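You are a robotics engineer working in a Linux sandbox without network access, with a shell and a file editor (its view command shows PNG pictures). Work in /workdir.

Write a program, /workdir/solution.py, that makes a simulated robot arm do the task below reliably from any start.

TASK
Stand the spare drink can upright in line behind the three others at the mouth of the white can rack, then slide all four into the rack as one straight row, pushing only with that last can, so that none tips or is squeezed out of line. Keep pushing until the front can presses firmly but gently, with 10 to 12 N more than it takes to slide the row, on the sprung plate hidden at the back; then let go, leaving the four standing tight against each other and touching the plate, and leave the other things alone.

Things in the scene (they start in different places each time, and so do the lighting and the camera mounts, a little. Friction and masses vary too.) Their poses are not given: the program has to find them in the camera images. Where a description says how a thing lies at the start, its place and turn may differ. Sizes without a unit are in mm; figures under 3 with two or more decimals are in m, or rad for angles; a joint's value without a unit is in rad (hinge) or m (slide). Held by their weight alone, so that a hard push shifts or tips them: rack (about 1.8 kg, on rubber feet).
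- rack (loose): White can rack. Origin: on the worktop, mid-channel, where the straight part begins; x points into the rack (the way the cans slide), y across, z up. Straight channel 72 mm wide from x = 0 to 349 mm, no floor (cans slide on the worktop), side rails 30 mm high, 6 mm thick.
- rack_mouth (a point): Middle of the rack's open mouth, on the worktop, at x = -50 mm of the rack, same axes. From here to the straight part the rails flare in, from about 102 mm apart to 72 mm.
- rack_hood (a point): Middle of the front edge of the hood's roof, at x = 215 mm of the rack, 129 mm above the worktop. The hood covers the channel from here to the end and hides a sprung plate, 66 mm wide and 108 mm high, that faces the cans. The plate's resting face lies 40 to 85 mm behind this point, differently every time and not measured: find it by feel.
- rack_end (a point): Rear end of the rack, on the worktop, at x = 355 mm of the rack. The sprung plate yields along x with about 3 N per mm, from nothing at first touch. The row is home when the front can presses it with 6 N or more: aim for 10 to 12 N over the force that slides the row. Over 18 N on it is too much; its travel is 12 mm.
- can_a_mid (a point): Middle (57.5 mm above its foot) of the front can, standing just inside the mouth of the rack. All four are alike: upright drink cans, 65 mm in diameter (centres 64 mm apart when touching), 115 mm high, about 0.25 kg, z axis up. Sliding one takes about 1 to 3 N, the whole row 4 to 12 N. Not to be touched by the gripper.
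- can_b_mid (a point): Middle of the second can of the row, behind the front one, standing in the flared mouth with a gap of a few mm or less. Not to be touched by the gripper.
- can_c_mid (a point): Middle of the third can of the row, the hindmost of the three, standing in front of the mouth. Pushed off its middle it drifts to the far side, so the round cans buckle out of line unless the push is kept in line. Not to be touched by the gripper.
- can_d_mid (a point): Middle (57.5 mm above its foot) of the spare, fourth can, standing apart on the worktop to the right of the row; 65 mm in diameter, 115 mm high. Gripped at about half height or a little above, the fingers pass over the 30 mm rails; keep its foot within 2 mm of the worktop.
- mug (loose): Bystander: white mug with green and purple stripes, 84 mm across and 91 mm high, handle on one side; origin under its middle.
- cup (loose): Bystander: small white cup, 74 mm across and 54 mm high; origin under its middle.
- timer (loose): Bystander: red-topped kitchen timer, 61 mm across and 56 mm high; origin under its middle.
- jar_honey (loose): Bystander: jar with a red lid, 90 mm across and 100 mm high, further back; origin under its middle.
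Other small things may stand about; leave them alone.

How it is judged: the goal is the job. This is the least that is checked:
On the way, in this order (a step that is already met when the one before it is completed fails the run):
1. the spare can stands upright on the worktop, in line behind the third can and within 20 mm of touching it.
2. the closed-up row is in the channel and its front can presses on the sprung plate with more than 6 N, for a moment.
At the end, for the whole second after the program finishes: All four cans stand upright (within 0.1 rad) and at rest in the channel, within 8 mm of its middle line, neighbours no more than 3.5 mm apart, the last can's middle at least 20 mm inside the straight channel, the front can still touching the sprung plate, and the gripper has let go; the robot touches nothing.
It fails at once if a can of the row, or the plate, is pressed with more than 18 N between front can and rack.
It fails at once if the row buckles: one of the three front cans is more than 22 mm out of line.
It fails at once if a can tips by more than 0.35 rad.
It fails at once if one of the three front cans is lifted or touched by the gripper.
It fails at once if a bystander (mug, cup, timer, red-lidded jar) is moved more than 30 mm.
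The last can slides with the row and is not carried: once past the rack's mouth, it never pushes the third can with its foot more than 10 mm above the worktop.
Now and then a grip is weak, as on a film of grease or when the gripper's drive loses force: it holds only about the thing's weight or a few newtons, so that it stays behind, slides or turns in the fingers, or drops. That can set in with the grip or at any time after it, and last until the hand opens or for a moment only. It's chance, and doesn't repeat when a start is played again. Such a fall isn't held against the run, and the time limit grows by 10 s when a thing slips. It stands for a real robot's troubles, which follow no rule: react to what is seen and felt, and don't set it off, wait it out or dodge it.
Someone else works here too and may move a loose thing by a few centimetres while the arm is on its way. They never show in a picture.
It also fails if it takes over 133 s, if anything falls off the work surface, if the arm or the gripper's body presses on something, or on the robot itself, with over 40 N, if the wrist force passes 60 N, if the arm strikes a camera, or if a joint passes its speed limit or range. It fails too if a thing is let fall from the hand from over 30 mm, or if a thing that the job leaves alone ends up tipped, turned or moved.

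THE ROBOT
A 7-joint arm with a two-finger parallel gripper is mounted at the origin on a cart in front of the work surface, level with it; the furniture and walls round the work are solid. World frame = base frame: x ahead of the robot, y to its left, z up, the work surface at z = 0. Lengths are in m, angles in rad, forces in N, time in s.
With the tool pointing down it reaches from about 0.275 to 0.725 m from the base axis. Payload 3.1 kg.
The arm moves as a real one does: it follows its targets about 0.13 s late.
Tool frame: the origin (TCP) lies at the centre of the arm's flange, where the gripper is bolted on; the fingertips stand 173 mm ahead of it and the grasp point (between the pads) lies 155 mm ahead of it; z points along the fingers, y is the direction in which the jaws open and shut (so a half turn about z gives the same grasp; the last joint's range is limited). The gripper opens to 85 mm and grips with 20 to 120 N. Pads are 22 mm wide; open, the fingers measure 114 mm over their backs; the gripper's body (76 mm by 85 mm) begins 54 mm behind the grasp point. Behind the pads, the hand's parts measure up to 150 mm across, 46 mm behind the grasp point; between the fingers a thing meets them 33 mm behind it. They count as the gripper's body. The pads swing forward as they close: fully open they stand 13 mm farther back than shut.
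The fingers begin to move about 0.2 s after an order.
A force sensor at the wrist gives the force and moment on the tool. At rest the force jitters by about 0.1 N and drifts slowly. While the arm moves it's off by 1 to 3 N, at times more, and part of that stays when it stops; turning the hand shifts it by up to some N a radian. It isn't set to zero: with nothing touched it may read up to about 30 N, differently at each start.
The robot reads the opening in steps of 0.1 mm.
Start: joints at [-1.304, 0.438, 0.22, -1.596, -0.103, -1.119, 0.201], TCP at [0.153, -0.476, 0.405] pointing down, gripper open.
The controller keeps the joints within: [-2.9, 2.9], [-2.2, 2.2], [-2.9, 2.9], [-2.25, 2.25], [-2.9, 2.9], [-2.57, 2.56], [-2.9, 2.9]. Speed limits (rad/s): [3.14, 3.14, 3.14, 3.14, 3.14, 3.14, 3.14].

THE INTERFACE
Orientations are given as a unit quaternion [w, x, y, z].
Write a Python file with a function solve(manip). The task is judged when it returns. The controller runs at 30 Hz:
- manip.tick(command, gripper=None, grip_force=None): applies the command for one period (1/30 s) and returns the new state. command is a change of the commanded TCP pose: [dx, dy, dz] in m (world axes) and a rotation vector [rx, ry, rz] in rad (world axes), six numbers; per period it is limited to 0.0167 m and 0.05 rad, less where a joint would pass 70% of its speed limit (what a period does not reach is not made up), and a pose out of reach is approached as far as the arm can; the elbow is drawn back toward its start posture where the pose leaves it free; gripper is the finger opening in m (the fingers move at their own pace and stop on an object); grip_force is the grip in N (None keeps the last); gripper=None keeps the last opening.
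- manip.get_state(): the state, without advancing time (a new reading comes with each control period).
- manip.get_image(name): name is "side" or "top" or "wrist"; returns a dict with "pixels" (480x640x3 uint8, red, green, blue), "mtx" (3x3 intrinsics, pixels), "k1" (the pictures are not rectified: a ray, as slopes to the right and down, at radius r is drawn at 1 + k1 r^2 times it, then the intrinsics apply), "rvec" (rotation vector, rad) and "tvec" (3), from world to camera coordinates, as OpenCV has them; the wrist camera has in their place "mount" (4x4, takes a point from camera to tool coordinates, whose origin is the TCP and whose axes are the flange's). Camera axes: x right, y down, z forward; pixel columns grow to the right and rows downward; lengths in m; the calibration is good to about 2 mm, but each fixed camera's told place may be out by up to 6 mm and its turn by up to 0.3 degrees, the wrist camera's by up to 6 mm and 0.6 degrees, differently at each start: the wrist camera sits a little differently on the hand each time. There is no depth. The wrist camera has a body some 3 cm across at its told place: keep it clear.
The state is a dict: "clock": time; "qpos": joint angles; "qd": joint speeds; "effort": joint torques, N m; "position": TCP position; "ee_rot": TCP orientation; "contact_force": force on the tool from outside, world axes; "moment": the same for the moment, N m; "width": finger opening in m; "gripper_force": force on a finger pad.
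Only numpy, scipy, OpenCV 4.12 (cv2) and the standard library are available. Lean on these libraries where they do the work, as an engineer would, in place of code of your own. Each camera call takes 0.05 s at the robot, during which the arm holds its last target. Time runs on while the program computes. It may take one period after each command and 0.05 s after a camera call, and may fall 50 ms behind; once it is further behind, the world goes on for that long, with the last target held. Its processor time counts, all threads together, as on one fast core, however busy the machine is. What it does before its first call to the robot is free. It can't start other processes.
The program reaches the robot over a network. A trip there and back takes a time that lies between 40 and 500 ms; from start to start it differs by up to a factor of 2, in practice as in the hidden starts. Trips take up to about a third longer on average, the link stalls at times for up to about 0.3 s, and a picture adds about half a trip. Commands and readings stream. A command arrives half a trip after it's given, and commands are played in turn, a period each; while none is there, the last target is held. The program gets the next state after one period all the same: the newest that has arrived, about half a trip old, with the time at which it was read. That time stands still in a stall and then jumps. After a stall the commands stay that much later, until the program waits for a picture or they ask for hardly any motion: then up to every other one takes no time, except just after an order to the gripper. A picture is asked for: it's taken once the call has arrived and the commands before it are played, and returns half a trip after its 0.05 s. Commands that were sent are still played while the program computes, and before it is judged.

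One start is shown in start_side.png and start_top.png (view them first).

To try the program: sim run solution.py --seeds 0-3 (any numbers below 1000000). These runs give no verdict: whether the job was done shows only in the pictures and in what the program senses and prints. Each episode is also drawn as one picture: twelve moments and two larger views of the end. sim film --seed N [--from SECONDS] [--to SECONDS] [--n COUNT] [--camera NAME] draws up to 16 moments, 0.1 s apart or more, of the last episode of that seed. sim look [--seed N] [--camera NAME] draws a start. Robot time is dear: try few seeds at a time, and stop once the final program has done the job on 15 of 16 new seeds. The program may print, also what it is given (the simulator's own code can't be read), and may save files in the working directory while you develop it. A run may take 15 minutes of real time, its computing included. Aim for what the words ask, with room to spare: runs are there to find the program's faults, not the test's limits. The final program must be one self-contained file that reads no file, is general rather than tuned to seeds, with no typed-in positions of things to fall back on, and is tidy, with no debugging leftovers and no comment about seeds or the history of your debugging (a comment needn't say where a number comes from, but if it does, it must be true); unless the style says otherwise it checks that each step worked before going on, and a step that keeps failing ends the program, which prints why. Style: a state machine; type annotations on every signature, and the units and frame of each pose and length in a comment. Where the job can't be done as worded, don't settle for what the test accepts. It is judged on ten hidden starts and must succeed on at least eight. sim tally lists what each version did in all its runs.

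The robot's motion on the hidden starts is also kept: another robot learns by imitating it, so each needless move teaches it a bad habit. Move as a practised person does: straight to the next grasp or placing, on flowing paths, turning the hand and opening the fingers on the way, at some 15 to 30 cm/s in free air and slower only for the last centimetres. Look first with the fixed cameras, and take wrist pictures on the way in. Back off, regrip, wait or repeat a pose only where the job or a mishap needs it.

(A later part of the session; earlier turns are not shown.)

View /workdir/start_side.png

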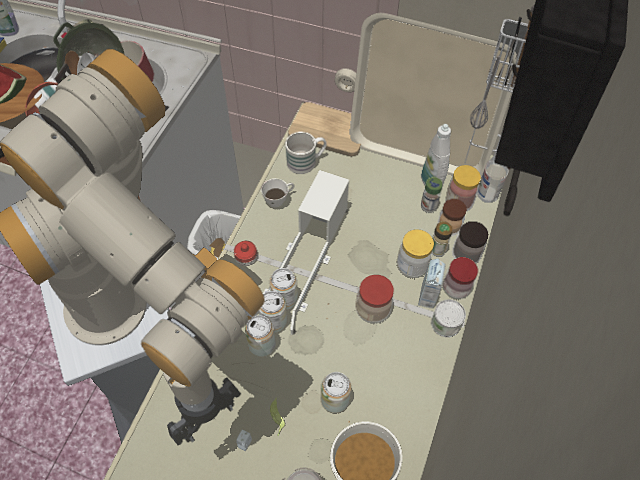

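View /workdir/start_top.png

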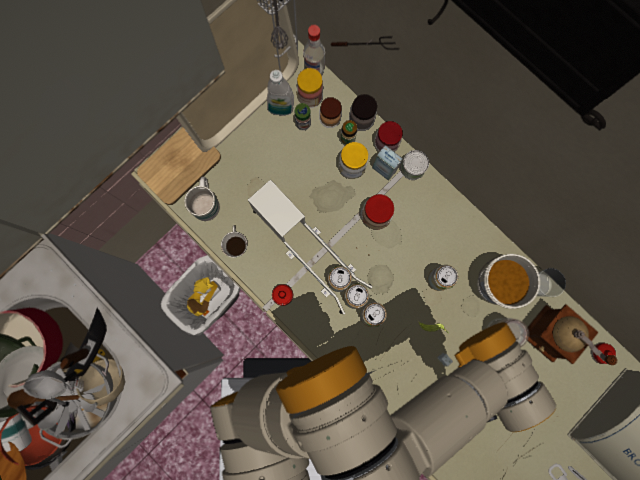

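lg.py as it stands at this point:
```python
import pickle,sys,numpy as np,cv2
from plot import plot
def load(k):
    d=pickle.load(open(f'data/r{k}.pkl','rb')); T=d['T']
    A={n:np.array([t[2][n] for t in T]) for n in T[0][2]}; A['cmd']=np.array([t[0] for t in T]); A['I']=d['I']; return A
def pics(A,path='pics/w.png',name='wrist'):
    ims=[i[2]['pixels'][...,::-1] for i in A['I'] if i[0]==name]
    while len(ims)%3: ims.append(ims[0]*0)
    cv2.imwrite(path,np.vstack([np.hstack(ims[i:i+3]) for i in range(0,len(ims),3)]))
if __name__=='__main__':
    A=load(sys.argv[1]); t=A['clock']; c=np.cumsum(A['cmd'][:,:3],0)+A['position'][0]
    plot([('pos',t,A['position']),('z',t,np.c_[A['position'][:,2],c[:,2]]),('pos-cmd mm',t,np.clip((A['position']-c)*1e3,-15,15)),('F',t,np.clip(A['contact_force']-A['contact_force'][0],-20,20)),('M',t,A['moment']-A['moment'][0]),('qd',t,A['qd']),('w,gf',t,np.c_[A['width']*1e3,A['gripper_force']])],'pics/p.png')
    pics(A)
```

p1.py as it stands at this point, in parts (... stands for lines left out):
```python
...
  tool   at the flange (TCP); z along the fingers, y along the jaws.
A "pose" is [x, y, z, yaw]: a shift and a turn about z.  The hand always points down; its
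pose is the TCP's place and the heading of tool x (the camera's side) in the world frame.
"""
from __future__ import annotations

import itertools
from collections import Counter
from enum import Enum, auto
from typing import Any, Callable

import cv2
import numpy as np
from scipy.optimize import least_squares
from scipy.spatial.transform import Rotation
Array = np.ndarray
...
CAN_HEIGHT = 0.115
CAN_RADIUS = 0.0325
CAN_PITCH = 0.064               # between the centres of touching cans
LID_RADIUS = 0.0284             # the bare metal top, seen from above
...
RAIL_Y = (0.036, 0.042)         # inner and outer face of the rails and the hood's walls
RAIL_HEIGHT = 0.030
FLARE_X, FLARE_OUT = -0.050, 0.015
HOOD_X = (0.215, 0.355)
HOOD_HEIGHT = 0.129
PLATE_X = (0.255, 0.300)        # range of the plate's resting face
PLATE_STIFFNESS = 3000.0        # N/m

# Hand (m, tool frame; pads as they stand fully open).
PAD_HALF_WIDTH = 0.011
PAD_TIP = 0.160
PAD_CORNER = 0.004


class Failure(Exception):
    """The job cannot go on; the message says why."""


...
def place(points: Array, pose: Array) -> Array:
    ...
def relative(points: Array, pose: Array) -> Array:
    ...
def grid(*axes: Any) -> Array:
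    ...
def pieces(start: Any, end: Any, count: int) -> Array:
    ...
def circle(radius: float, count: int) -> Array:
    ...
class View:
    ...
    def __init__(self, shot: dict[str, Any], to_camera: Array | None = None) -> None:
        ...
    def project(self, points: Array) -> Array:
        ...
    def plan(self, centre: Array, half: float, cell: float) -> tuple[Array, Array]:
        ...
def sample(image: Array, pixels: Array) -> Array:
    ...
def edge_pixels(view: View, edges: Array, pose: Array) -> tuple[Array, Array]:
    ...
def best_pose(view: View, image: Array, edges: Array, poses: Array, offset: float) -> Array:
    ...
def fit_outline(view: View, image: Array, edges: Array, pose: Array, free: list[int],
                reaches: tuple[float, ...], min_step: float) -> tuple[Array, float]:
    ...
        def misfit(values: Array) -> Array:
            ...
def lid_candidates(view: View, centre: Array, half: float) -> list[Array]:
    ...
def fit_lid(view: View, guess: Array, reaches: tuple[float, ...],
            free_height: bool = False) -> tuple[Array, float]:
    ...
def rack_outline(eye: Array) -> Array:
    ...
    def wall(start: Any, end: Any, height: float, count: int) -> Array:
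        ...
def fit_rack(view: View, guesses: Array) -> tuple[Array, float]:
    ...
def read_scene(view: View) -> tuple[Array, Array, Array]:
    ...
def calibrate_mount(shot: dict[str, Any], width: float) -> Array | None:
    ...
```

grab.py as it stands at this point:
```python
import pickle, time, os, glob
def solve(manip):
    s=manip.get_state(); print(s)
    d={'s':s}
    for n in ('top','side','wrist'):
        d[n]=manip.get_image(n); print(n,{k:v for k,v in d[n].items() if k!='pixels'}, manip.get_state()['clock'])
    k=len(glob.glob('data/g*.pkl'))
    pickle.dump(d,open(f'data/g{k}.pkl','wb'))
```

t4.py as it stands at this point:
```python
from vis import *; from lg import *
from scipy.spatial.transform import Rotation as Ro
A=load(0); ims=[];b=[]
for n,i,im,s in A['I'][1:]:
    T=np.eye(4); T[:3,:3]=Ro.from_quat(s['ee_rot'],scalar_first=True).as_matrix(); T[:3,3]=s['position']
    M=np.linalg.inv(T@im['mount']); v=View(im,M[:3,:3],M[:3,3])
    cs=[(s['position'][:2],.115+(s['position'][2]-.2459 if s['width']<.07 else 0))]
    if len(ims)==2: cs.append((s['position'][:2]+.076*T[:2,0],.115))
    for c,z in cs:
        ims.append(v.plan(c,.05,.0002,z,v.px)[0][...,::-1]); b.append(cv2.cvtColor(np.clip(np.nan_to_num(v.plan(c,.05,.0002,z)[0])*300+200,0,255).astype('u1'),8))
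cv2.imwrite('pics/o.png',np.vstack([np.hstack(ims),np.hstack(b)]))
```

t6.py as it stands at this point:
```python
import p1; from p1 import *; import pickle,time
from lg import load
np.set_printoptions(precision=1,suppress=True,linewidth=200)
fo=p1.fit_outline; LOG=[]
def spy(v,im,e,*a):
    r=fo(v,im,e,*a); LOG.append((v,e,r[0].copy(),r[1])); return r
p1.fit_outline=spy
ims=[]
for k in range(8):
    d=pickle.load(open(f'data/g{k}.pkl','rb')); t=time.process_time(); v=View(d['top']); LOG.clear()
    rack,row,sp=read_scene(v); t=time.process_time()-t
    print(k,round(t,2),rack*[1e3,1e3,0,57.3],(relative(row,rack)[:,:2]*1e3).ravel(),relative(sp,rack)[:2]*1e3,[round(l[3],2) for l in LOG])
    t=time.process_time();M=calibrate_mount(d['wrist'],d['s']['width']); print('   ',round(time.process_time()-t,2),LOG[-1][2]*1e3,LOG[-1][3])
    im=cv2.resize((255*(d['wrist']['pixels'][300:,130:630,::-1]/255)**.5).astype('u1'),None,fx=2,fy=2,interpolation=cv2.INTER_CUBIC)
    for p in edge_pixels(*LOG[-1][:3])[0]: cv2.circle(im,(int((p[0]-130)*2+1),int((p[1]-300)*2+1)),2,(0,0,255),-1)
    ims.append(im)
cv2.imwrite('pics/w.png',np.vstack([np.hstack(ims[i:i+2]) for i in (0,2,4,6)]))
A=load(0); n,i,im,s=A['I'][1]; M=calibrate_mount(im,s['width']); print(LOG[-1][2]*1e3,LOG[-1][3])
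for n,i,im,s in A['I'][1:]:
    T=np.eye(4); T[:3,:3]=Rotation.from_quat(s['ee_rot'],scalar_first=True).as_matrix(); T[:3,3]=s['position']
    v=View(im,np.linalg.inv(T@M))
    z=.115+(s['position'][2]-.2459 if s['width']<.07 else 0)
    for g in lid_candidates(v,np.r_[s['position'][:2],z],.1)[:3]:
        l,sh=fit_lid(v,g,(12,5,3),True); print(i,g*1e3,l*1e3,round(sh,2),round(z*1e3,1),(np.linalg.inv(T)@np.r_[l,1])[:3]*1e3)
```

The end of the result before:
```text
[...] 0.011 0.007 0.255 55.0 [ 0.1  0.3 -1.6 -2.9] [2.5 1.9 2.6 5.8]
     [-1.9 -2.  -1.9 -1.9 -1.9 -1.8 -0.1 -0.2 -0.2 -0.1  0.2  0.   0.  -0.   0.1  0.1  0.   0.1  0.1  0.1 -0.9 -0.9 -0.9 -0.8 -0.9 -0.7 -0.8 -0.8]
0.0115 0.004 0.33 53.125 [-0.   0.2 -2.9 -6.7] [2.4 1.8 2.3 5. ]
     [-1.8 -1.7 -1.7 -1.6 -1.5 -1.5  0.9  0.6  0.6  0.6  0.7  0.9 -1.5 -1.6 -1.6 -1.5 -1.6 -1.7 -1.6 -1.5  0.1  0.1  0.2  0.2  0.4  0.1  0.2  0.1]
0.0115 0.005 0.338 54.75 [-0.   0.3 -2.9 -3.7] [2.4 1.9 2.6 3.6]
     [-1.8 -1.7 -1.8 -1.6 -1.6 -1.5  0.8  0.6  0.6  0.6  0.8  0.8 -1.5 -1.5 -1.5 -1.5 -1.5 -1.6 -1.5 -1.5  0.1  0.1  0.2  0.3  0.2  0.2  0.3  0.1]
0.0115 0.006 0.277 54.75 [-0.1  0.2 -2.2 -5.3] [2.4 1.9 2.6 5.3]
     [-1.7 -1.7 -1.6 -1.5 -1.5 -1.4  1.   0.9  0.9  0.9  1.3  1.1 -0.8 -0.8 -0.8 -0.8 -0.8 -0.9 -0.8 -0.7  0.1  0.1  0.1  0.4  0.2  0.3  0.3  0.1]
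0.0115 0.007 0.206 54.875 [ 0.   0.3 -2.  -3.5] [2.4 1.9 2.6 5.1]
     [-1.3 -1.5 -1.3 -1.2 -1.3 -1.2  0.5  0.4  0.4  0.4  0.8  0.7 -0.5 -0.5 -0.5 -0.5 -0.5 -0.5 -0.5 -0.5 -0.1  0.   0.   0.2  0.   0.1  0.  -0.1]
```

```bash
cd /workdir; sed -i '/pieces((x, y, tip - 0.032)/d; s/PAD_CORNER = 0.004/PAD_CORNER = 0.0055/' p1.py; python3 t6.py
```

```text
0 0.74 [ 472.8 -110.4    0.    35.8] [  30.     2.6  -38.1    2.9 -104.5   -2.1] [-165.3 -263.2] [1.0, 1.0, 1.0, 1.0, 0.57, 0.13, 0.99]
    0.06 [-3.2  2.1 -2.8 -9.3] 0.9090909090909091
1 0.61 [ 476.4 -212.9    0.    53.2] [  29.5    0.6  -36.8   -2.1 -104.     1.7] [ -92. -143.] [1.0, 1.0, 1.0, 1.0, 0.58, 0.09, 0.96]
    0.06 [-2.2 -3.9 -2.2 -5.3] 1.0
2 0.62 [ 412.3 -297.1    0.    37.5] [  28.1    1.4  -39.4    2.1 -105.3    1.6] [  89.5 -143.2] [1.0, 1.0, 1.0, 0.99, 0.56, 0.08, 0.99]
    0.06 [-4.2  1.  -1.1  6.5] 1.0
3 0.62 [ 447.7 -149.6    0.    46.6] [  27.9    0.9  -37.1   -1.2 -104.9    1.4] [-116.1 -240.5] [1.0, 1.0, 1.0, 1.0, 0.51, 0.07, 0.99]
    0.06 [ 0.5  0.5 -3.6 -3.6] 0.9090909090909091
4 0.61 [ 474.2 -226.4    0.    37.1] [  30.8    0.5  -35.6    1.2 -103.     2.1] [-146.4 -231.3] [1.0, 1.0, 1.0, 1.0, 0.53, 0.53, 0.12, 0.99]
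    0.06 [ 1.1  0.2  3.3 -8. ] 0.9772727272727273
5 0.6 [ 458.2 -198.5    0.    41. ] [  29.5    1.6  -37.4    3.7 -103.4    3.8] [-144.3  -89.9] [1.0, 1.0, 1.0, 1.0, 0.54, 0.12, 0.99]
    0.06 [4.1 1.7 1.4 5. ] 0.9772727272727273
6 0.6 [ 421.9 -215.1    0.    43. ] [  29.9    1.9  -37.5   -0.6 -105.7    3.7] [-131.7  -94.6] [1.0, 1.0, 1.0, 1.0, 0.54, 0.12, 0.96]
    0.06 [ 0.1  2.  -5.4 -4.9] 1.0
7 0.61 [ 463.9 -145.4    0.    40.1] [  29.2    3.   -37.4    0.8 -104.8    0.5] [ -59.6 -245.3] [1.0, 1.0, 1.0, 1.0, 0.58, 0.46, 0.99, 0.1]
    0.06 [ 0.1 -1.3 -2.6 -3.5] 1.0
[-3.1  2.1 -2.8 -6.3] 0.9545454545454546
100 [ 490.  -419.5  115. ] [ 489.5 -419.8  113.1] 0.82 115.0 [ -3.5  -3.  202.4]
100 [ 592.  -321.5  115. ] [ 592.  -321.5  115. ] 0.0 115.0 [137.9 -16.3 202.3]
100 [ 392.  -475.5  115. ] [ 392.  -475.5  115. ] 0.0 115.0 [-114.4  -19.8  199.1]
196 [ 492.7 -420.5  115. ] [ 492.3 -420.8  114.2] 0.43 115.0 [  3.8   0.4 131.7]
196 [ 588.7 -452.5  115. ] [ 588.7 -452.5  115. ] 0.0 115.0 [ 59.6  85.2 131.3]
196 [ 406.7 -322.5  115. ] [ 406.7 -322.5  115. ] 0.0 115.0 [  -2.3 -129.8  130.4]
309 [ 329.9 -221.2  129.7] [ 329.3 -221.3  128.8] 0.39 129.7 [  3.7   0.4 131.7]
309 [ 385.9 -177.2  129.7] [ 386.4 -176.3  123.8] 0.25 129.7 [ 76.5   0.6 136.8]
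309 [ 425.9 -253.2  129.7] [ 425.9 -253.2  129.7] 0.0 129.7 [ 59.7  85.4 131.1]
```

```bash
cd /workdir; cat > p2.py <<'E'


class Clutter:
    """Distance to the nearest thing on the worktop other than the spare can (world, m)."""
    CELL, HALF = 0.004, 0.4

    def __init__(self, view: View, spare: Array) -> None:
        points, pixels = view.plan(np.array([*spare[:2], CAN_HEIGHT / 2]), self.HALF, self.CELL)
        self.corner = points[0, 0, :2]
        colour = np.nan_to_num(np.stack([sample(view.blue, pixels), sample(view.red, pixels)], -1))
        middle = len(colour) // 2
        worktop = np.median(colour[middle - 40:middle + 40, middle - 40:middle + 40], (0, 1))
        taken = (np.linalg.norm(colour - worktop, axis=-1) > 0.09).astype(np.uint8)
        rim = circle(CAN_RADIUS + 0.005, 24) + spare
        outline = np.concatenate([rim, rim - [0, 0, CAN_HEIGHT]]) - view.eye
        outline = view.eye + outline * (CAN_HEIGHT / 2 - view.eye[2]) / outline[:, 2:]
        cells = np.rint((outline[:, :2] - self.corner) / self.CELL).astype(np.int32)
        taken = cv2.morphologyEx(taken, cv2.MORPH_CLOSE, np.ones((3, 3), np.uint8))
        cv2.fillConvexPoly(taken, cv2.convexHull(cells[:, ::-1]), 0)
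        taken = cv2.morphologyEx(taken, cv2.MORPH_OPEN,     # drops seams and crumbs
                                 cv2.getStructuringElement(cv2.MORPH_ELLIPSE, (7, 7)))
        self.distance = cv2.distanceTransform(1 - taken, cv2.DIST_L2, 5) * self.CELL

    def crowding(self, points: Array, room: float) -> Array:
        """By how much each of points (n, m, 3) lacks `room` round it."""
        cells = (points[..., :2] - self.corner) / self.CELL
        return np.nan_to_num(np.maximum(room - sample(self.distance, cells[..., ::-1]), 0))


# -------------------------------------------------------------------------------- motion

PERIOD = 1 / 30
START_TCP = (0.153, -0.476, 0.405)      # world; the robot's commanded start

Path = Callable[[float], Array]         # time -> hand pose (world)


def ease(phase: float) -> float:
    """Minimum-jerk ramp from 0 to 1."""
    t = min(max(phase, 0.0), 1.0)
    return t ** 3 * (10 - 15 * t + 6 * t * t)


def bezier(start: Array, via: Array, end: Array, t: float | Array) -> Array:
    """Point of the quadratic Bezier curve at t."""
    return (1 - t) ** 2 * start + 2 * t * (1 - t) * via + t ** 2 * end


class Arm:
    """The robot with its commanded hand pose (world) and its latest reading."""

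    def __init__(self, manip: Any) -> None:
        self.manip = manip
        self.state: dict[str, Any] = manip.get_state()
        x_axis = self.to_world()[:2, 0]
        self.target = np.array([*START_TCP, np.arctan2(x_axis[1], x_axis[0])])
        self.forces: deque[Array] = deque([self.state["contact_force"]], maxlen=8)

    @property
    def position(self) -> Array:
        """Measured TCP position (world)."""
        return np.asarray(self.state["position"])

    def force(self, count: int = 8) -> Array:
        """Mean of the last `count` wrist force readings (world axes, not zeroed)."""
        return np.mean(list(self.forces)[-count:], 0)

    def to_world(self) -> Array:
        """Measured tool-to-world transform (4x4)."""
        matrix = np.eye(4)
        matrix[:3, :3] = Rotation.from_quat(np.roll(self.state["ee_rot"], -1)).as_matrix()
        matrix[:3, 3] = self.position
        return matrix

    def step(self, pose: Array, opening: float | None = None, grip: float | None = None) -> None:
        """Command `pose` for one period."""
        delta = pose - self.target
        self.state = self.manip.tick([*delta[:3], 0.0, 0.0, delta[3]],
                                     gripper=opening, grip_force=grip)
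        self.target = pose.copy()
        self.forces.append(self.state["contact_force"])

    def follow(self, path: Path, duration: float, stop: Callable[[], bool] | None = None) -> bool:
        """Play a path; False if `stop` broke it off."""
        for time in np.linspace(0, duration, int(np.ceil(duration / PERIOD)) + 1)[1:]:
            self.step(path(time))
            if stop is not None and stop():
                return False
        return True

    def move(self, goal: Array, duration: float, stop: Callable[[], bool] | None = None) -> bool:
        """Go smoothly along a straight line; False if `stop` broke it off."""
        start = self.target
        return self.follow(lambda t: start + (goal - start) * ease(t / duration), duration, stop)

    def hold_until(self, done: Callable[[], bool], timeout: float) -> bool:
        """Hold the pose until `done`; False if that took over `timeout`."""
        for _ in range(round(timeout / PERIOD)):
            if done():
                return True
            self.step(self.target)
        return done()

    def arrived(self, tolerance: float) -> bool:
        """Whether the latest reading shows the hand at its commanded place."""
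        return bool(np.linalg.norm(self.position - self.target[:3]) < tolerance)

    def picture(self, name: str) -> dict[str, Any]:
        """A picture, with the reading brought up to its time."""
        if name == "wrist":
            self.hold_until(lambda: False, 0.1)     # the arm trails its target
        shot = self.manip.get_image(name)
        self.state = self.manip.get_state()
        self.forces.append(self.state["contact_force"])
        return shot


# ----------------------------------------------------------------------------------- job

# TCP heights (world, m).
GRASP_Z = 0.242         # pads as far down the can as the palm allows
LOOK_Z = 0.310          # open fingertips 35 mm above the lids
CARRY_LIFT = 0.020
SLIDE_LIFT = 0.0012

# Gaps between the spare and the third can (m).
LOOK_GAP = 0.024
STAND_GAP = 0.008

# Finger openings (m) and grip forces (N).
OPEN, RELEASED, SHUT = 0.085, 0.076, 0.058
LIGHT_GRIP, FIRM_GRIP = 20.0, 100.0

PUSH_SPEED = 0.040      # m/s
FEEL_SPEED = 0.008      # m/s
PRESS_FORCE = 11.0      # N over the sliding force


class Step(Enum):
    SURVEY = auto()
    APPROACH = auto()
    GRASP = auto()
    CARRY = auto()
    STAND = auto()
    PUSH = auto()
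    PRESS = auto()
    RELEASE = auto()
    RECOVER = auto()
    DONE = auto()


class Job:
    """The state machine: each step's method does it, checks it and names the next step."""

    rack: Array         # pose, world
    row: Array          # lid centres front to back, rack frame
    spare: Array        # lid centre, world
    clutter: Clutter

    def __init__(self, manip: Any) -> None:
        self.arm = Arm(manip)
        self.mount: Array | None = None

    def run(self) -> None:
        step, tries = Step.SURVEY, Counter()
        while step is not Step.DONE:
            tries[step] += 1
            if tries[step] > 4:
                raise Failure(f"step {step.name} keeps failing")
            print(f"{self.arm.state['clock']:6.2f} s  {step.name}")
            step = getattr(self, step.name.lower())()

    def hand_at(self, x: float, y: float, z: float) -> Array:
        return np.append(place(np.array([x, y, z]), self.rack), self.rack[3])

    def wrist_view(self) -> View:
        shot = self.arm.picture("wrist")
        if self.mount is None:
            self.mount = calibrate_mount(shot, self.arm.state["width"])
        mount = shot["mount"] if self.mount is None else self.mount
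        return View(shot, np.linalg.inv(self.arm.to_world() @ mount))

    def find_lid(self, view: View, near: Array, half: float, free: bool = False) -> Array | None:
        for guess in lid_candidates(view, near, half + CAN_RADIUS)[:4]:
            if np.linalg.norm(guess - near) < half:
                lid, share = fit_lid(view, guess, (12.0, 5.0, 3.0), free)
                print('   lid', (lid - near) * 1e3, share)
                if share > 0.2:
                    return lid
        return None

    def grasp_yaw(self) -> float:
        turns = np.linspace(-1.2, 1.2, 25)
        poses = grid([self.spare[0]], [self.spare[1]], [0.0], self.rack[3] + turns)
        fingers = place(grid([0.0], [-0.052, 0.052], [0.0]), poses[:, None])
        cost = self.clutter.crowding(fingers, 0.028).sum(1) + 0.008 * np.abs(turns)
        return float(poses[np.argmin(cost), 3])

    def survey(self) -> Step:
        view = View(self.arm.picture("top"))
        self.rack, row, self.spare = read_scene(view)
        self.row = relative(row, self.rack)
        self.clutter = Clutter(view, self.spare)
        print(self.rack, self.row[:, :2] * 1e3, self.spare, self.grasp_yaw())
        return Step.APPROACH

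    def approach(self) -> Step:
        arm = self.arm
        start, goal = arm.target, np.array([*self.spare[:2], LOOK_Z, self.grasp_yaw()])
        via = start + (goal - start) * [0.6, 0.6, 0.0, 0.6]
        duration = max(np.linalg.norm(goal[:3] - start[:3]) / 0.17, abs(goal[3] - start[3]) / 0.75, 0.5)
        arm.follow(lambda t: bezier(start, via, goal, ease(t / duration)), duration)
        lid = self.find_lid(self.wrist_view(), self.spare, 0.07)
        print('   off', (arm.position - arm.target[:3]) * 1e3)
        if lid is None:
            raise Failure("spare lost")
        self.spare = lid
        return Step.GRASP

    def grasp(self) -> Step:
        arm = self.arm
        start = arm.target
        goal = np.array([*self.spare[:2], GRASP_Z, start[3]])
        across = 0.35 + np.linalg.norm(goal[:2] - start[:2]) / 0.08
        delay = across - 0.35
        arm.follow(lambda t: start + (goal - start) * [ease(t / across), ease(t / across), ease((t - delay) / 0.9), 1], delay + 0.9)
        arm.step(goal, SHUT, LIGHT_GRIP)
        self.free_z = arm.force()[2]
        if not arm.hold_until(lambda: arm.state["gripper_force"] > 0.6 * LIGHT_GRIP, 2.5):
            raise Failure("no grip")
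        arm.hold_until(lambda: False, 0.1)
        self.stand_z = arm.position[2]
        print('   grip', arm.state['width'], arm.state['gripper_force'], self.stand_z, arm.force(1)[2] - self.free_z)
        return Step.CARRY

    def carry(self) -> Step:
        arm = self.arm
        start = arm.target
        goal = self.hand_at(self.row[2, 0] - CAN_PITCH - LOOK_GAP, self.row[2, 1], self.stand_z + CARRY_LIFT)
        swing = np.arange(-0.16, 0.161, 0.02)
        vias = (start + goal) / 2 + grid(swing, swing, [0.0], [0.0])
        curves = bezier(start, vias[:, None], goal, np.linspace(0, 1, 25)[:, None])
        strides = np.linalg.norm(np.diff(curves[..., :2], axis=1), axis=-1)
        fingers = [place(np.array([0.0, y, 0.0]), curves) for y in (-0.042, 0.042)]
        crowding = self.clutter.crowding(curves, CAN_RADIUS + 0.022) + sum(self.clutter.crowding(f, 0.035) for f in fingers)
        cost = strides.sum(1) + 0.3 * (strides ** 2).sum(1) + 6 * crowding.max(1) + 6 * crowding.mean(1)
        best = int(np.argmin(cost))
        duration = max(strides[best].sum() / 0.12, abs(goal[3] - start[3]) / 0.7, 1.0)
        print('   carry', crowding[best].max(), strides[best].sum(), duration)

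        def path(t: float) -> Array:
            pose = bezier(start, vias[best], goal, ease((t - 0.2) / duration))
            pose[2] = start[2] + (goal[2] - start[2]) * ease(t / 0.55)
            return pose

        arm.follow(path, duration + 0.2)
        return Step.STAND

    def stand(self) -> Step:
        arm = self.arm
        view = self.wrist_view()
        held = self.find_lid(view, arm.position - [0, 0, self.stand_z - CAN_HEIGHT], 0.03, True)
        third = self.find_lid(view, place(self.row[2], self.rack), 0.05)
        if held is None or third is None:
            raise Failure("lost")
        self.rack[:2] += (third - place(self.row[2], self.rack))[:2]
        self.line = self.row[2, 1]
        start = arm.target
        goal = self.hand_at(self.row[2, 0] - CAN_PITCH - STAND_GAP, self.line, self.stand_z + 0.0008)
        arm.move(goal, 0.8)
        arm.hold_until(lambda: arm.arrived(0.0015), 1.5)
        self.tare = arm.force(3)
        while arm.force(2)[2] - self.tare[2] < 2.0:
            if arm.position[2] < self.stand_z - 0.003:
                raise Failure("no worktop")
            pose = arm.target.copy()
            pose[2] = max(pose[2] - 0.003 * PERIOD, min(self.stand_z - 0.0001, arm.position[2] - 0.0003))
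            arm.step(pose)
        print('   touch', (arm.position[2] - self.stand_z) * 1e3, (arm.target[2] - self.stand_z) * 1e3)
        self.stand_z = arm.position[2]
        return Step.PUSH

    def push(self) -> Step:
        arm = self.arm
        x0, y0, z0 = relative(arm.target[:3], self.rack)
        x1 = PLATE_X[0] - 3.5 * CAN_PITCH - 0.010
        arm.step(arm.target, SHUT, FIRM_GRIP)
        x, t = x0, 0.0
        while x < x1:
            t += PERIOD
            x += PERIOD * min(PUSH_SPEED * ease(t / 0.8), FEEL_SPEED + 3.0 * (x1 - x))
            arm.step(self.hand_at(x, y0 * (1 - ease((x - x0) / (FLARE_X - x0))),
                                  z0 + (self.stand_z + SLIDE_LIFT - z0) * ease(t / 0.25)))
            if self.thrust(3) > 22:
                raise Failure("jam")
        return Step.PRESS

    def thrust(self, count: int) -> float:
        return float((self.tare - self.arm.force(count))[:2] @ [np.cos(self.rack[3]), np.sin(self.rack[3])])

    def press(self) -> Step:
        arm = self.arm
        x, y, z = relative(arm.target[:3], self.rack)
        x0 = x
        trace: list[tuple[float, float]] = []
        while True:
            at = relative(arm.position, self.rack)[0]
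            trace.append((at, self.thrust(1)))
            places, thrusts = np.array(trace).T
            clear = (places < at - 0.005) & (places > at - 0.015)
            sliding = float(np.median(thrusts[clear] if clear.sum() > 3 else thrusts))
            excess = self.thrust(3) - sliding
            if excess > PRESS_FORCE - 0.5:
                break
            if at > PLATE_X[1] - 3.5 * CAN_PITCH + 0.02:
                raise Failure("no plate")
            limit = np.mean(places[-3:]) + (PRESS_FORCE + 0.3 - excess) / PLATE_STIFFNESS
            x += np.clip(0.4 * (limit - x), 0, FEEL_SPEED * PERIOD)
            arm.step(self.hand_at(x, y, z))
        arm.hold_until(lambda: False, 0.5)
        print('   press', at, sliding, self.thrust(5) - sliding)
        self.sliding = sliding
        return Step.RELEASE

    def release(self) -> Step:
        arm = self.arm
        x, y, z = relative(arm.target[:3], self.rack)
        back = max(PRESS_FORCE - self.sliding, 0) / PLATE_STIFFNESS + 0.0005
        arm.move(self.hand_at(x - back, y, self.stand_z + 0.0004), 0.8)
        arm.step(arm.target, RELEASED)
        if not arm.hold_until(lambda: arm.state["width"] > RELEASED - 0.005, 2.5):
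            raise Failure("not open")
        arm.move(self.hand_at(x - back, y, LOOK_Z + 0.02), 0.9)
        return Step.DONE


def solve(manip: Any) -> None:
    np.set_printoptions(precision=3, suppress=True)
    try:
        Job(manip).run()
    except Failure as failure:
        print(f"Stopped: {failure}")
E
sed -i 's/from collections import Counter/from collections import Counter, deque/' p1.py
cat p1.py p2.py > sol.py; cat sol.py logwrap.py > dev.py
cat > t8.py <<'E'
from sol import *; import pickle,cProfile
ims=[]
for k in range(8):
    d=pickle.load(open(f'data/g{k}.pkl','rb')); v=View(d['top']); rack,row,sp=read_scene(v); c=Clutter(v,sp)
    im=cv2.cvtColor(np.clip(c.distance*3000+60*(c.distance>0),0,255).astype('u1'),8); cv2.circle(im,(100,100),8,(0,0,255))
    ims.append(cv2.resize(im[::-1,::-1],None,fx=2,fy=2))
cv2.imwrite('pics/o.png',np.vstack([np.hstack(ims[:4]),np.hstack(ims[4:])]))
cProfile.run('read_scene(v)',sort='tottime')
E
python3 t8.py | head -20; sim run dev.py --seeds 0-0
```

View /workdir/pics/o.png

```text
         49095 function calls (49026 primitive calls) in 0.616 seconds

   Ordered by: internal time

   ncalls  tottime  percall  cumtime  percall filename:lineno(function)
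        4    0.283    0.071    0.283    0.071 {filter2D}
      280    0.123    0.000    0.150    0.001 sol.py:100(project)
     1948    0.064    0.000    0.064    0.000 {method 'reduce' of 'numpy.ufunc' objects}
      277    0.018    0.000    0.034    0.000 sol.py:51(place)
      269    0.015    0.000    0.216    0.001 sol.py:119(edge_pixels)
      342    0.012    0.000    0.013    0.000 shape_base.py:380(stack)
        2    0.006    0.003    0.181    0.090 sol.py:127(best_pose)
      600    0.005    0.000    0.016    0.000 _linalg.py:2623(norm)
      249    0.005    0.000    0.048    0.000 sol.py:156(misfit)
       33    0.004    0.000    0.004    0.000 {remap}
        6    0.003    0.001    0.003    0.001 {GaussianBlur}
        1    0.003    0.003    0.323    0.323 sol.py:166(lid_candidates)
        8    0.003    0.000    0.098    0.012 sol.py:134(fit_outline)
      279    0.003    0.000    0.032    0.000 _methods.py:117(_mean)
       11    0.003    0.000    0.035    0.003 sol.py:107(plan)
seed 0: ran (20.03 s, 0.6 s of it while the program computed)
  peaks (forces smoothed over 0.04 s; joint_speed as a share of its limit): {'wrist_N': 36.28, 'joint_speed': 0.26}
  printed:
      0.00 s  SURVEY
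    [ 0.473 -0.11   0.     0.626] [[  29.987    2.574]
     [ -38.133    2.863]
     [-104.495   -2.075]] [ 0.493 -0.421  0.115] 0.6255440810120538
      0.44 s  APPROACH
       lid [-2.329  2.267  0.   ] 0.6944444444444444
       off [-0.189 -0.001 -0.004]
      4.28 s  GRASP
       grip 0.063376 22.66558235278353 0.2421816408902252 1.6919227135779487
      6.22 s  CARRY
       carry 0.0 0.25928969553480286 2.160747462790024
      8.59 s  STAND
       lid [-2.696 -2.36  -7.586] 0.4722222222222222
       lid [-3.269 -1.67   0.   ] 0.3333333333333333
       touch 0.028648274052384126 -0.2412331691085956
     11.24 s  PUSH
    Stopped: jam
    log 1
seed 0 drawn, picture: /workdir/pics/film_10_0.png
1 run
Traceback (most recent call last):
  File "/workdir/t8.py", line 8, in <module>
    cProfile.run('read_scene(v)',sort='tottime')
    ~~~~~~~~~~~~^^^^^^^^^^^^^^^^^^^^^^^^^^^^^^^^
BrokenPipeError: [Errno 32] Broken pipe
```

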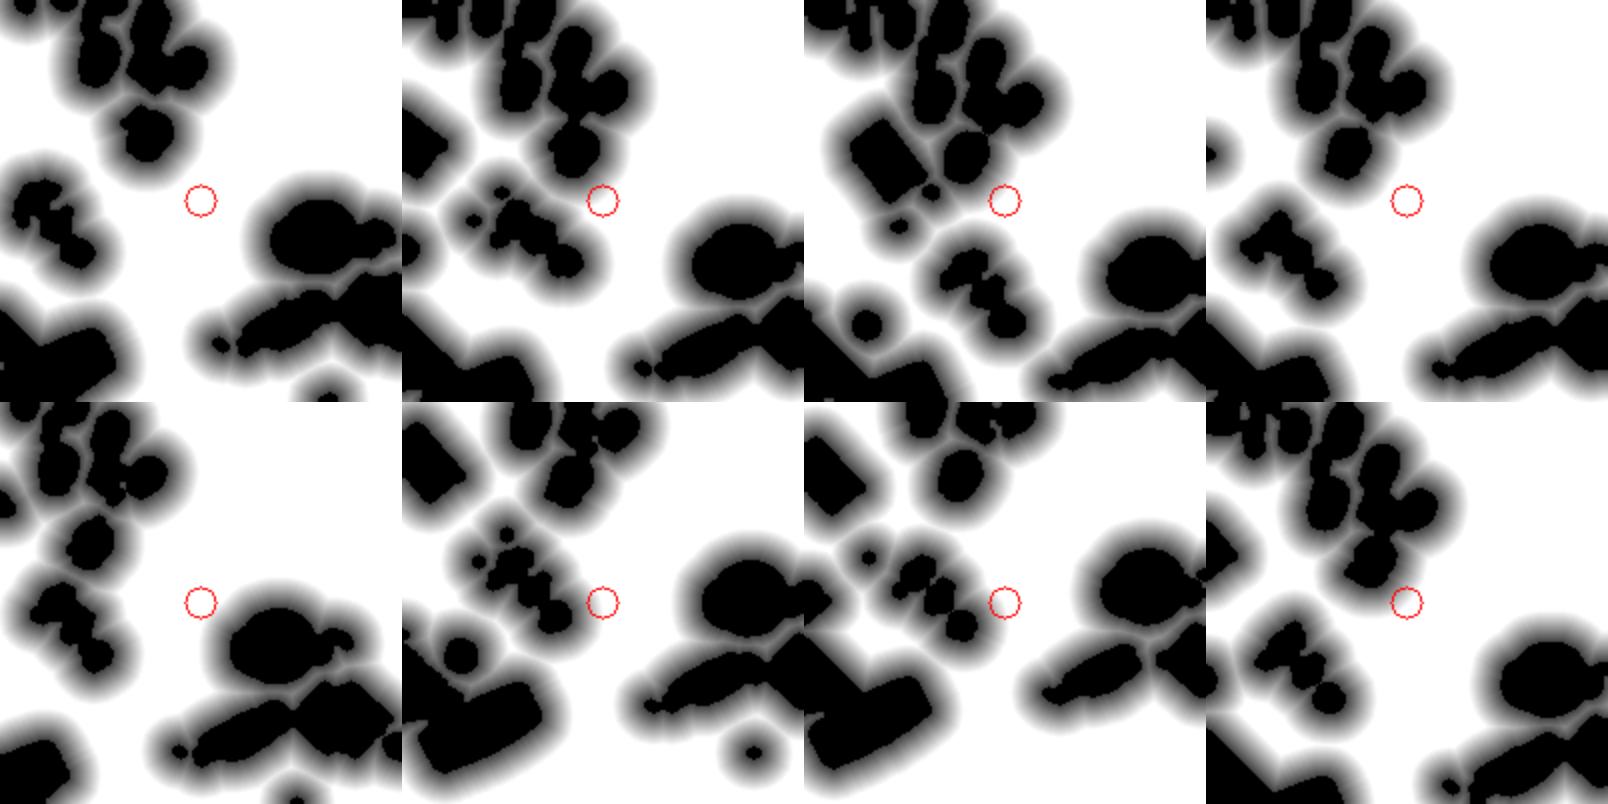

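```bash
cd /workdir; cat > pp.py <<'E'
from lg import *
from scipy.spatial.transform import Rotation as Ro
A=load(sys.argv[1]); t0=float(sys.argv[2]) if len(sys.argv)>2 else 0; t1=float(sys.argv[3]) if len(sys.argv)>3 else 999
t=A['clock']; k=(t>t0)&(t<t1); X=Ro.from_quat(A['ee_rot'][-1],scalar_first=True).as_matrix(); y=np.arctan2(X[1,0],X[0,0]); R=Ro.from_euler('z',y).as_matrix()
i0=np.argmax(A['gripper_force']>1)-8
F=(A['contact_force']-A['contact_force'][i0-4:i0].mean(0))@R; M=(A['moment']-A['moment'][i0-4:i0].mean(0))@R; P=(A['position']-A['position'][k][0])@R*1e3
t=t[k]
plot([('x',t,P[k,0]),('y,z',t,np.clip(P[k,1:],-30,30)),('F',t,F[k]),('M',t,M[k]),('w',t,np.clip(A['width'][k]*1e3,55,68)),('gf',t,A['gripper_force'][k])],'pics/p.png',H=230)
pics(A)
E
python3 pp.py 1 5
```

View /workdir/pics/p.png

View /workdir/pics/film_10_0.png

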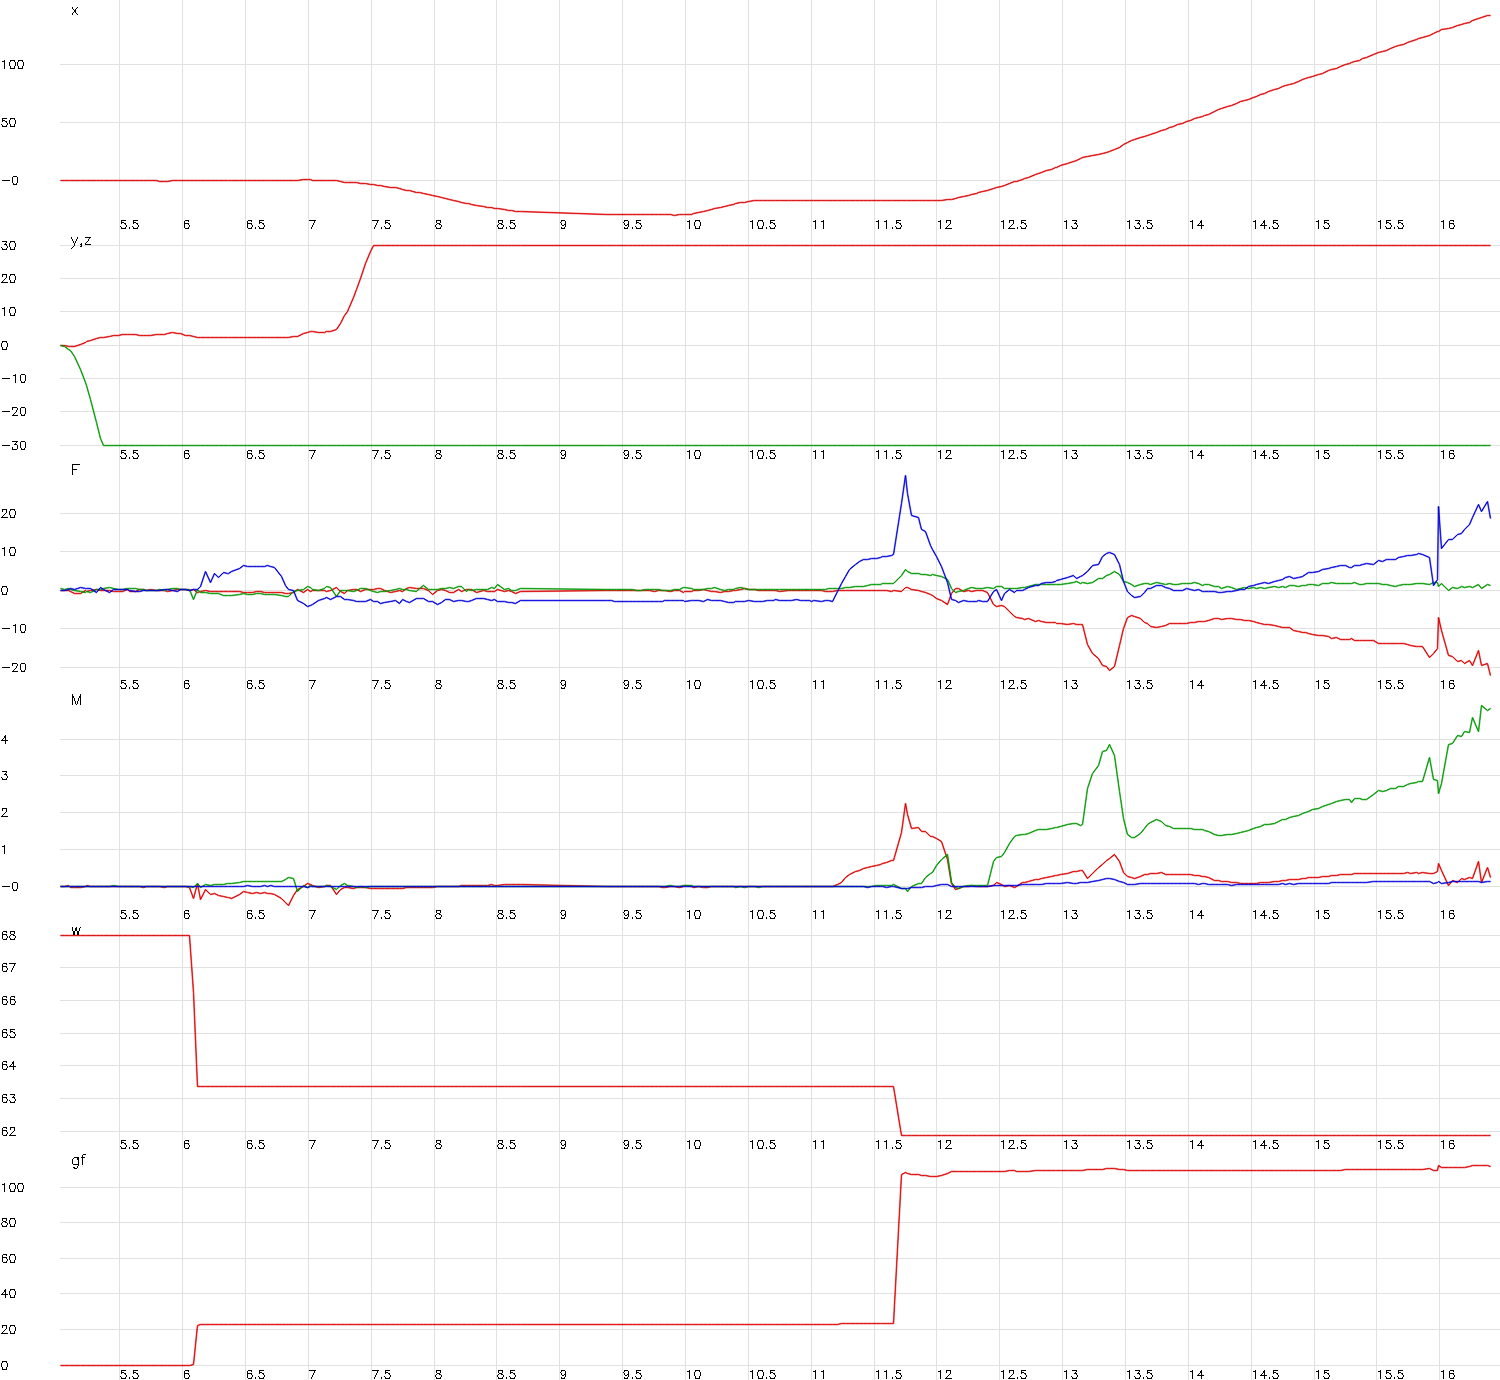

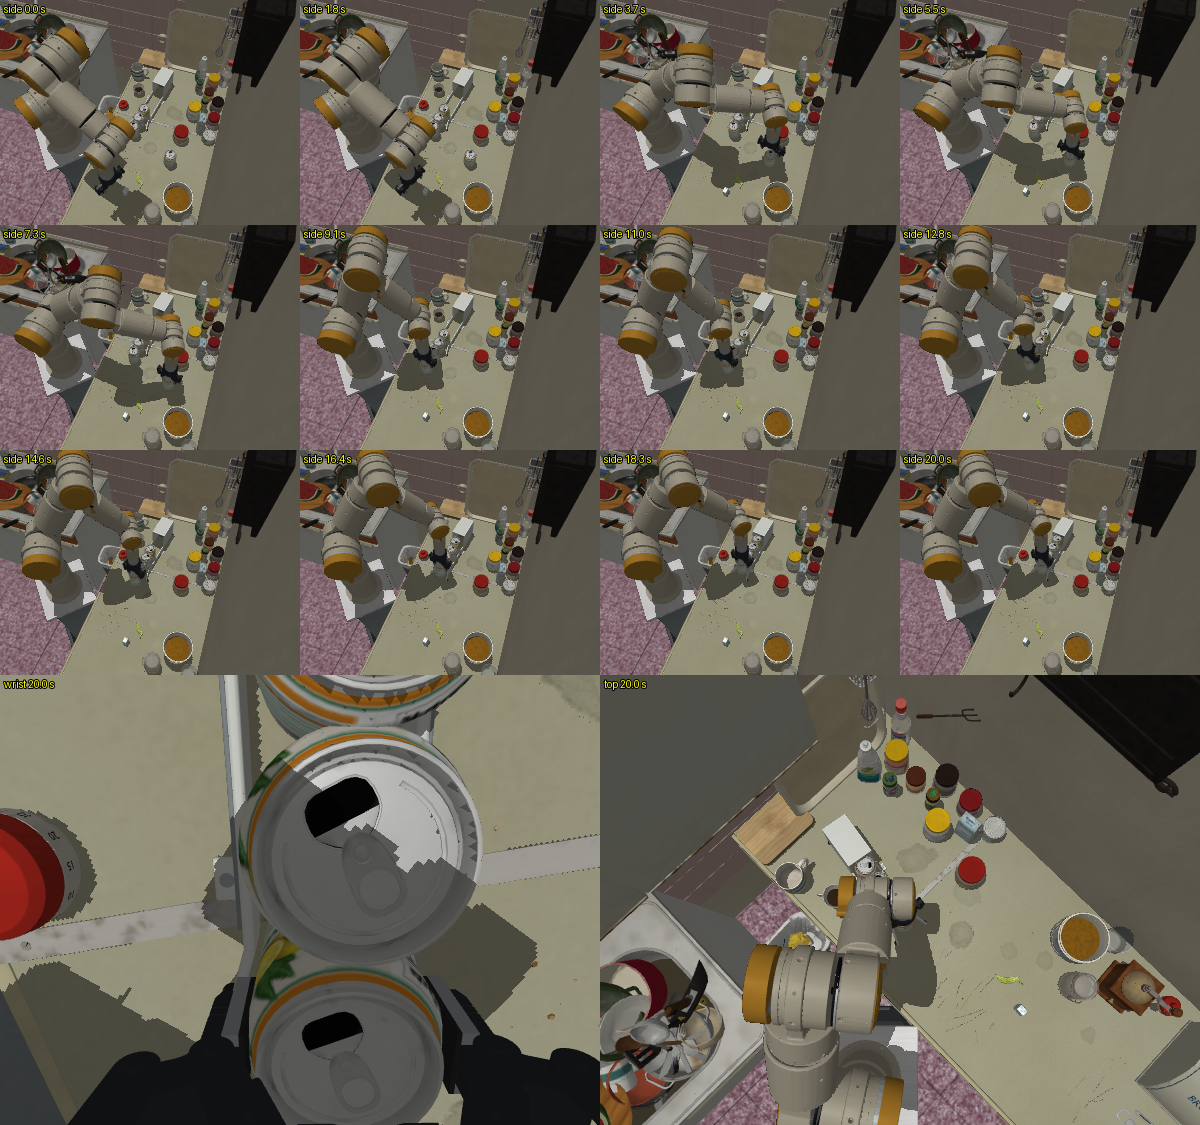

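```bash
cd /workdir; cat >> pp.py <<'E'
if len(sys.argv)>4:
    np.set_printoptions(precision=2,suppress=True,linewidth=200)
    E=(Ro.from_quat(A['ee_rot'],scalar_first=True)*Ro.from_euler('xz',[np.pi,y]).inv()).as_rotvec()@R*1e3
    for i in np.nonzero(k)[0][::int(sys.argv[4])]:
        f=F[i]+[0,0,2.7]; print(round(A['clock'][i],2),P[i,:2],round(A['position'][i,2]*1e3,2),E[i,:2],f,M[i],'h',round(242-1e3*(M[i,1]+.03*f[2])/max(-f[0],.5)))
E
python3 pp.py 1 11 99 4
```

View /workdir/pics/w.png

```text
11.02 [0. 0.] 242.74 [-0.74 -0.38] [-0.06  0.22  0.04] [ 0.01  0.   -0.  ] h 236
11.17 [-0.03  0.12] 242.33 [-0.11 -0.01] [-0.27  0.45 -0.14] [-0.    0.01 -0.  ] h 230
11.31 [-0.08  0.04] 242.16 [-0.04  0.34] [-0.03  0.83  8.22] [ 0.34 -0.01 -0.  ] h -241
11.45 [-0.08  0.04] 242.14 [-0.15  0.32] [-0.02  1.36 10.77] [ 0.53  0.   -0.02] h -411
11.57 [-0.09  0.05] 242.14 [-0.28  0.24] [-0.03  1.65 11.36] [ 0.63  0.03 -0.01] h -509
11.72 [-0.12 -0.03] 242.63 [-1.13  0.19] [-0.37  3.82 25.19] [ 1.47 -0.04 -0.04] h -1182
11.85 [-0.09 -0.01] 242.65 [-1.22 -0.14] [-0.17  4.24 21.52] [ 1.6   0.08 -0.02] h -1202
11.97 [-0.    0.05] 242.71 [-1.37 -0.48] [-1.41  3.99 13.33] [1.35 0.4  0.01] h -323
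12.12 [ 1.06 -0.21] 242.94 [-3.2  -1.59] [-0.8   0.43  0.3 ] [0.07 0.12 0.01] h 75
12.25 [ 4.36 -0.45] 243.02 [-2.98 -2.08] [-0.06  0.42 -0.13] [0.01 0.03 0.  ] h 182
12.37 [ 7.59 -0.04] 242.98 [-1.47 -1.02] [-0.15  0.42 -0.33] [ 0.01  0.02 -0.  ] h 215
12.52 [12.27  0.42] 243.07 [0.43 1.19] [-4.02  0.95 -0.02] [0.05 0.8  0.02] h 42
12.63 [16.63  0.57] 243.04 [0.91 1.8 ] [-7.04  0.54  2.54] [-0.    1.38  0.04] h 36
12.78 [22.27  0.91] 243.01 [1.75 2.65] [-8.07  1.38  3.98] [0.2  1.53 0.06] h 38
12.91 [27.12  1.13] 243.0 [2.12 3.04] [-8.37  1.39  4.6 ] [0.27 1.59 0.08] h 36
13.04 [32.28  1.37] 243.0 [2.52 3.49] [-8.8   1.71  6.11] [0.36 1.68 0.1 ] h 31
13.16 [36.86  1.59] 242.97 [2.78 3.73] [-8.9   2.09  6.67] [0.44 1.69 0.11] h 29
13.32 [40.77  2.51] 242.93 [6.36 8.77] [-19.64   3.14  11.47] [0.61 3.65 0.2 ] h 39
13.45 [45.96  2.76] 242.83 [6.46 8.65] [-14.26   4.17   9.3 ] [0.68 2.59 0.15] h 41
13.58 [52.77  1.71] 242.97 [1.21 3.82] [-6.78  0.87  0.7 ] [0.22 1.34 0.06] h 42
13.7 [57.08  2.22] 242.91 [2.58 5.34] [-9.33  1.62  3.24] [0.35 1.75 0.09] h 44
13.85 [62.85  2.44] 242.92 [2.48 5.35] [-8.75  1.77  3.11] [0.33 1.62 0.08] h 46
13.98 [67.97  2.58] 242.94 [2.3  5.33] [-8.54  1.78  3.18] [0.33 1.57 0.08] h 47
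14.12 [73.    2.73] 242.94 [2.25 5.38] [-8.1   1.3   2.49] [0.27 1.54 0.07] h 43
14.24 [78.34  2.89] 242.92 [2.04 4.35] [-7.35  0.89  2.07] [0.16 1.38 0.06] h 46
14.38 [84.06  3.12] 242.9 [2.25 3.83] [-7.62  0.25  2.76] [0.1  1.43 0.05] h 43
14.52 [89.24  3.4 ] 242.87 [2.84 3.7 ] [-8.05  0.76  4.07] [0.09 1.57 0.05] h 32
14.64 [94.01  3.58] 242.86 [3.2  4.11] [-8.97  0.61  4.38] [0.12 1.68 0.06] h 40
14.78 [99.13  3.73] 242.84 [3.5  4.68] [-9.69  0.84  6.01] [0.17 1.83 0.06] h 35
14.91 [104.19   3.86] 242.84 [3.83 5.34] [-11.05   1.17   6.38] [0.21 1.99 0.08] h 45
15.03 [108.93   3.96] 242.82 [4.14 5.98] [-11.63   1.36   7.63] [0.26 2.12 0.09] h 40
15.18 [114.32   4.04] 242.82 [4.44 6.68] [-12.39   1.85   8.88] [0.31 2.29 0.1 ] h 35
15.3 [119.11   4.1 ] 242.79 [4.65 7.12] [-12.61   1.77   8.53] [0.33 2.28 0.1 ] h 41
15.42 [123.72   4.13] 242.76 [4.74 7.36] [-13.07   1.67   9.61] [0.35 2.37 0.11] h 38
15.58 [129.84   4.13] 242.77 [4.83 7.98] [-13.92   1.38  10.76] [0.35 2.62 0.14] h 31
15.71 [134.97   4.14] 242.77 [4.94 8.48] [-13.94   1.54  11.61] [0.37 2.71 0.14] h 22
15.83 [139.8    4.16] 242.77 [5.04 8.94] [-14.62   1.75  12.18] [0.37 2.85 0.15] h 22
15.98 [145.89   3.98] 242.96 [4.56 8.86] [-15.1    1.9    5.39] [0.4  2.88 0.11] h 40
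16.1 [149.78   3.87] 243.02 [ 4.73 10.77] [-17.12   0.6   15.99] [0.16 3.88 0.13] h -12
16.23 [154.31   3.86] 243.01 [ 5.21 12.47] [-18.22   1.08  19.83] [0.26 4.18 0.14] h -20
16.38 [159.91   3.8 ] 243.13 [ 5.4  13.76] [-19.16   1.51  25.91] [0.51 4.76 0.14] h -47
```

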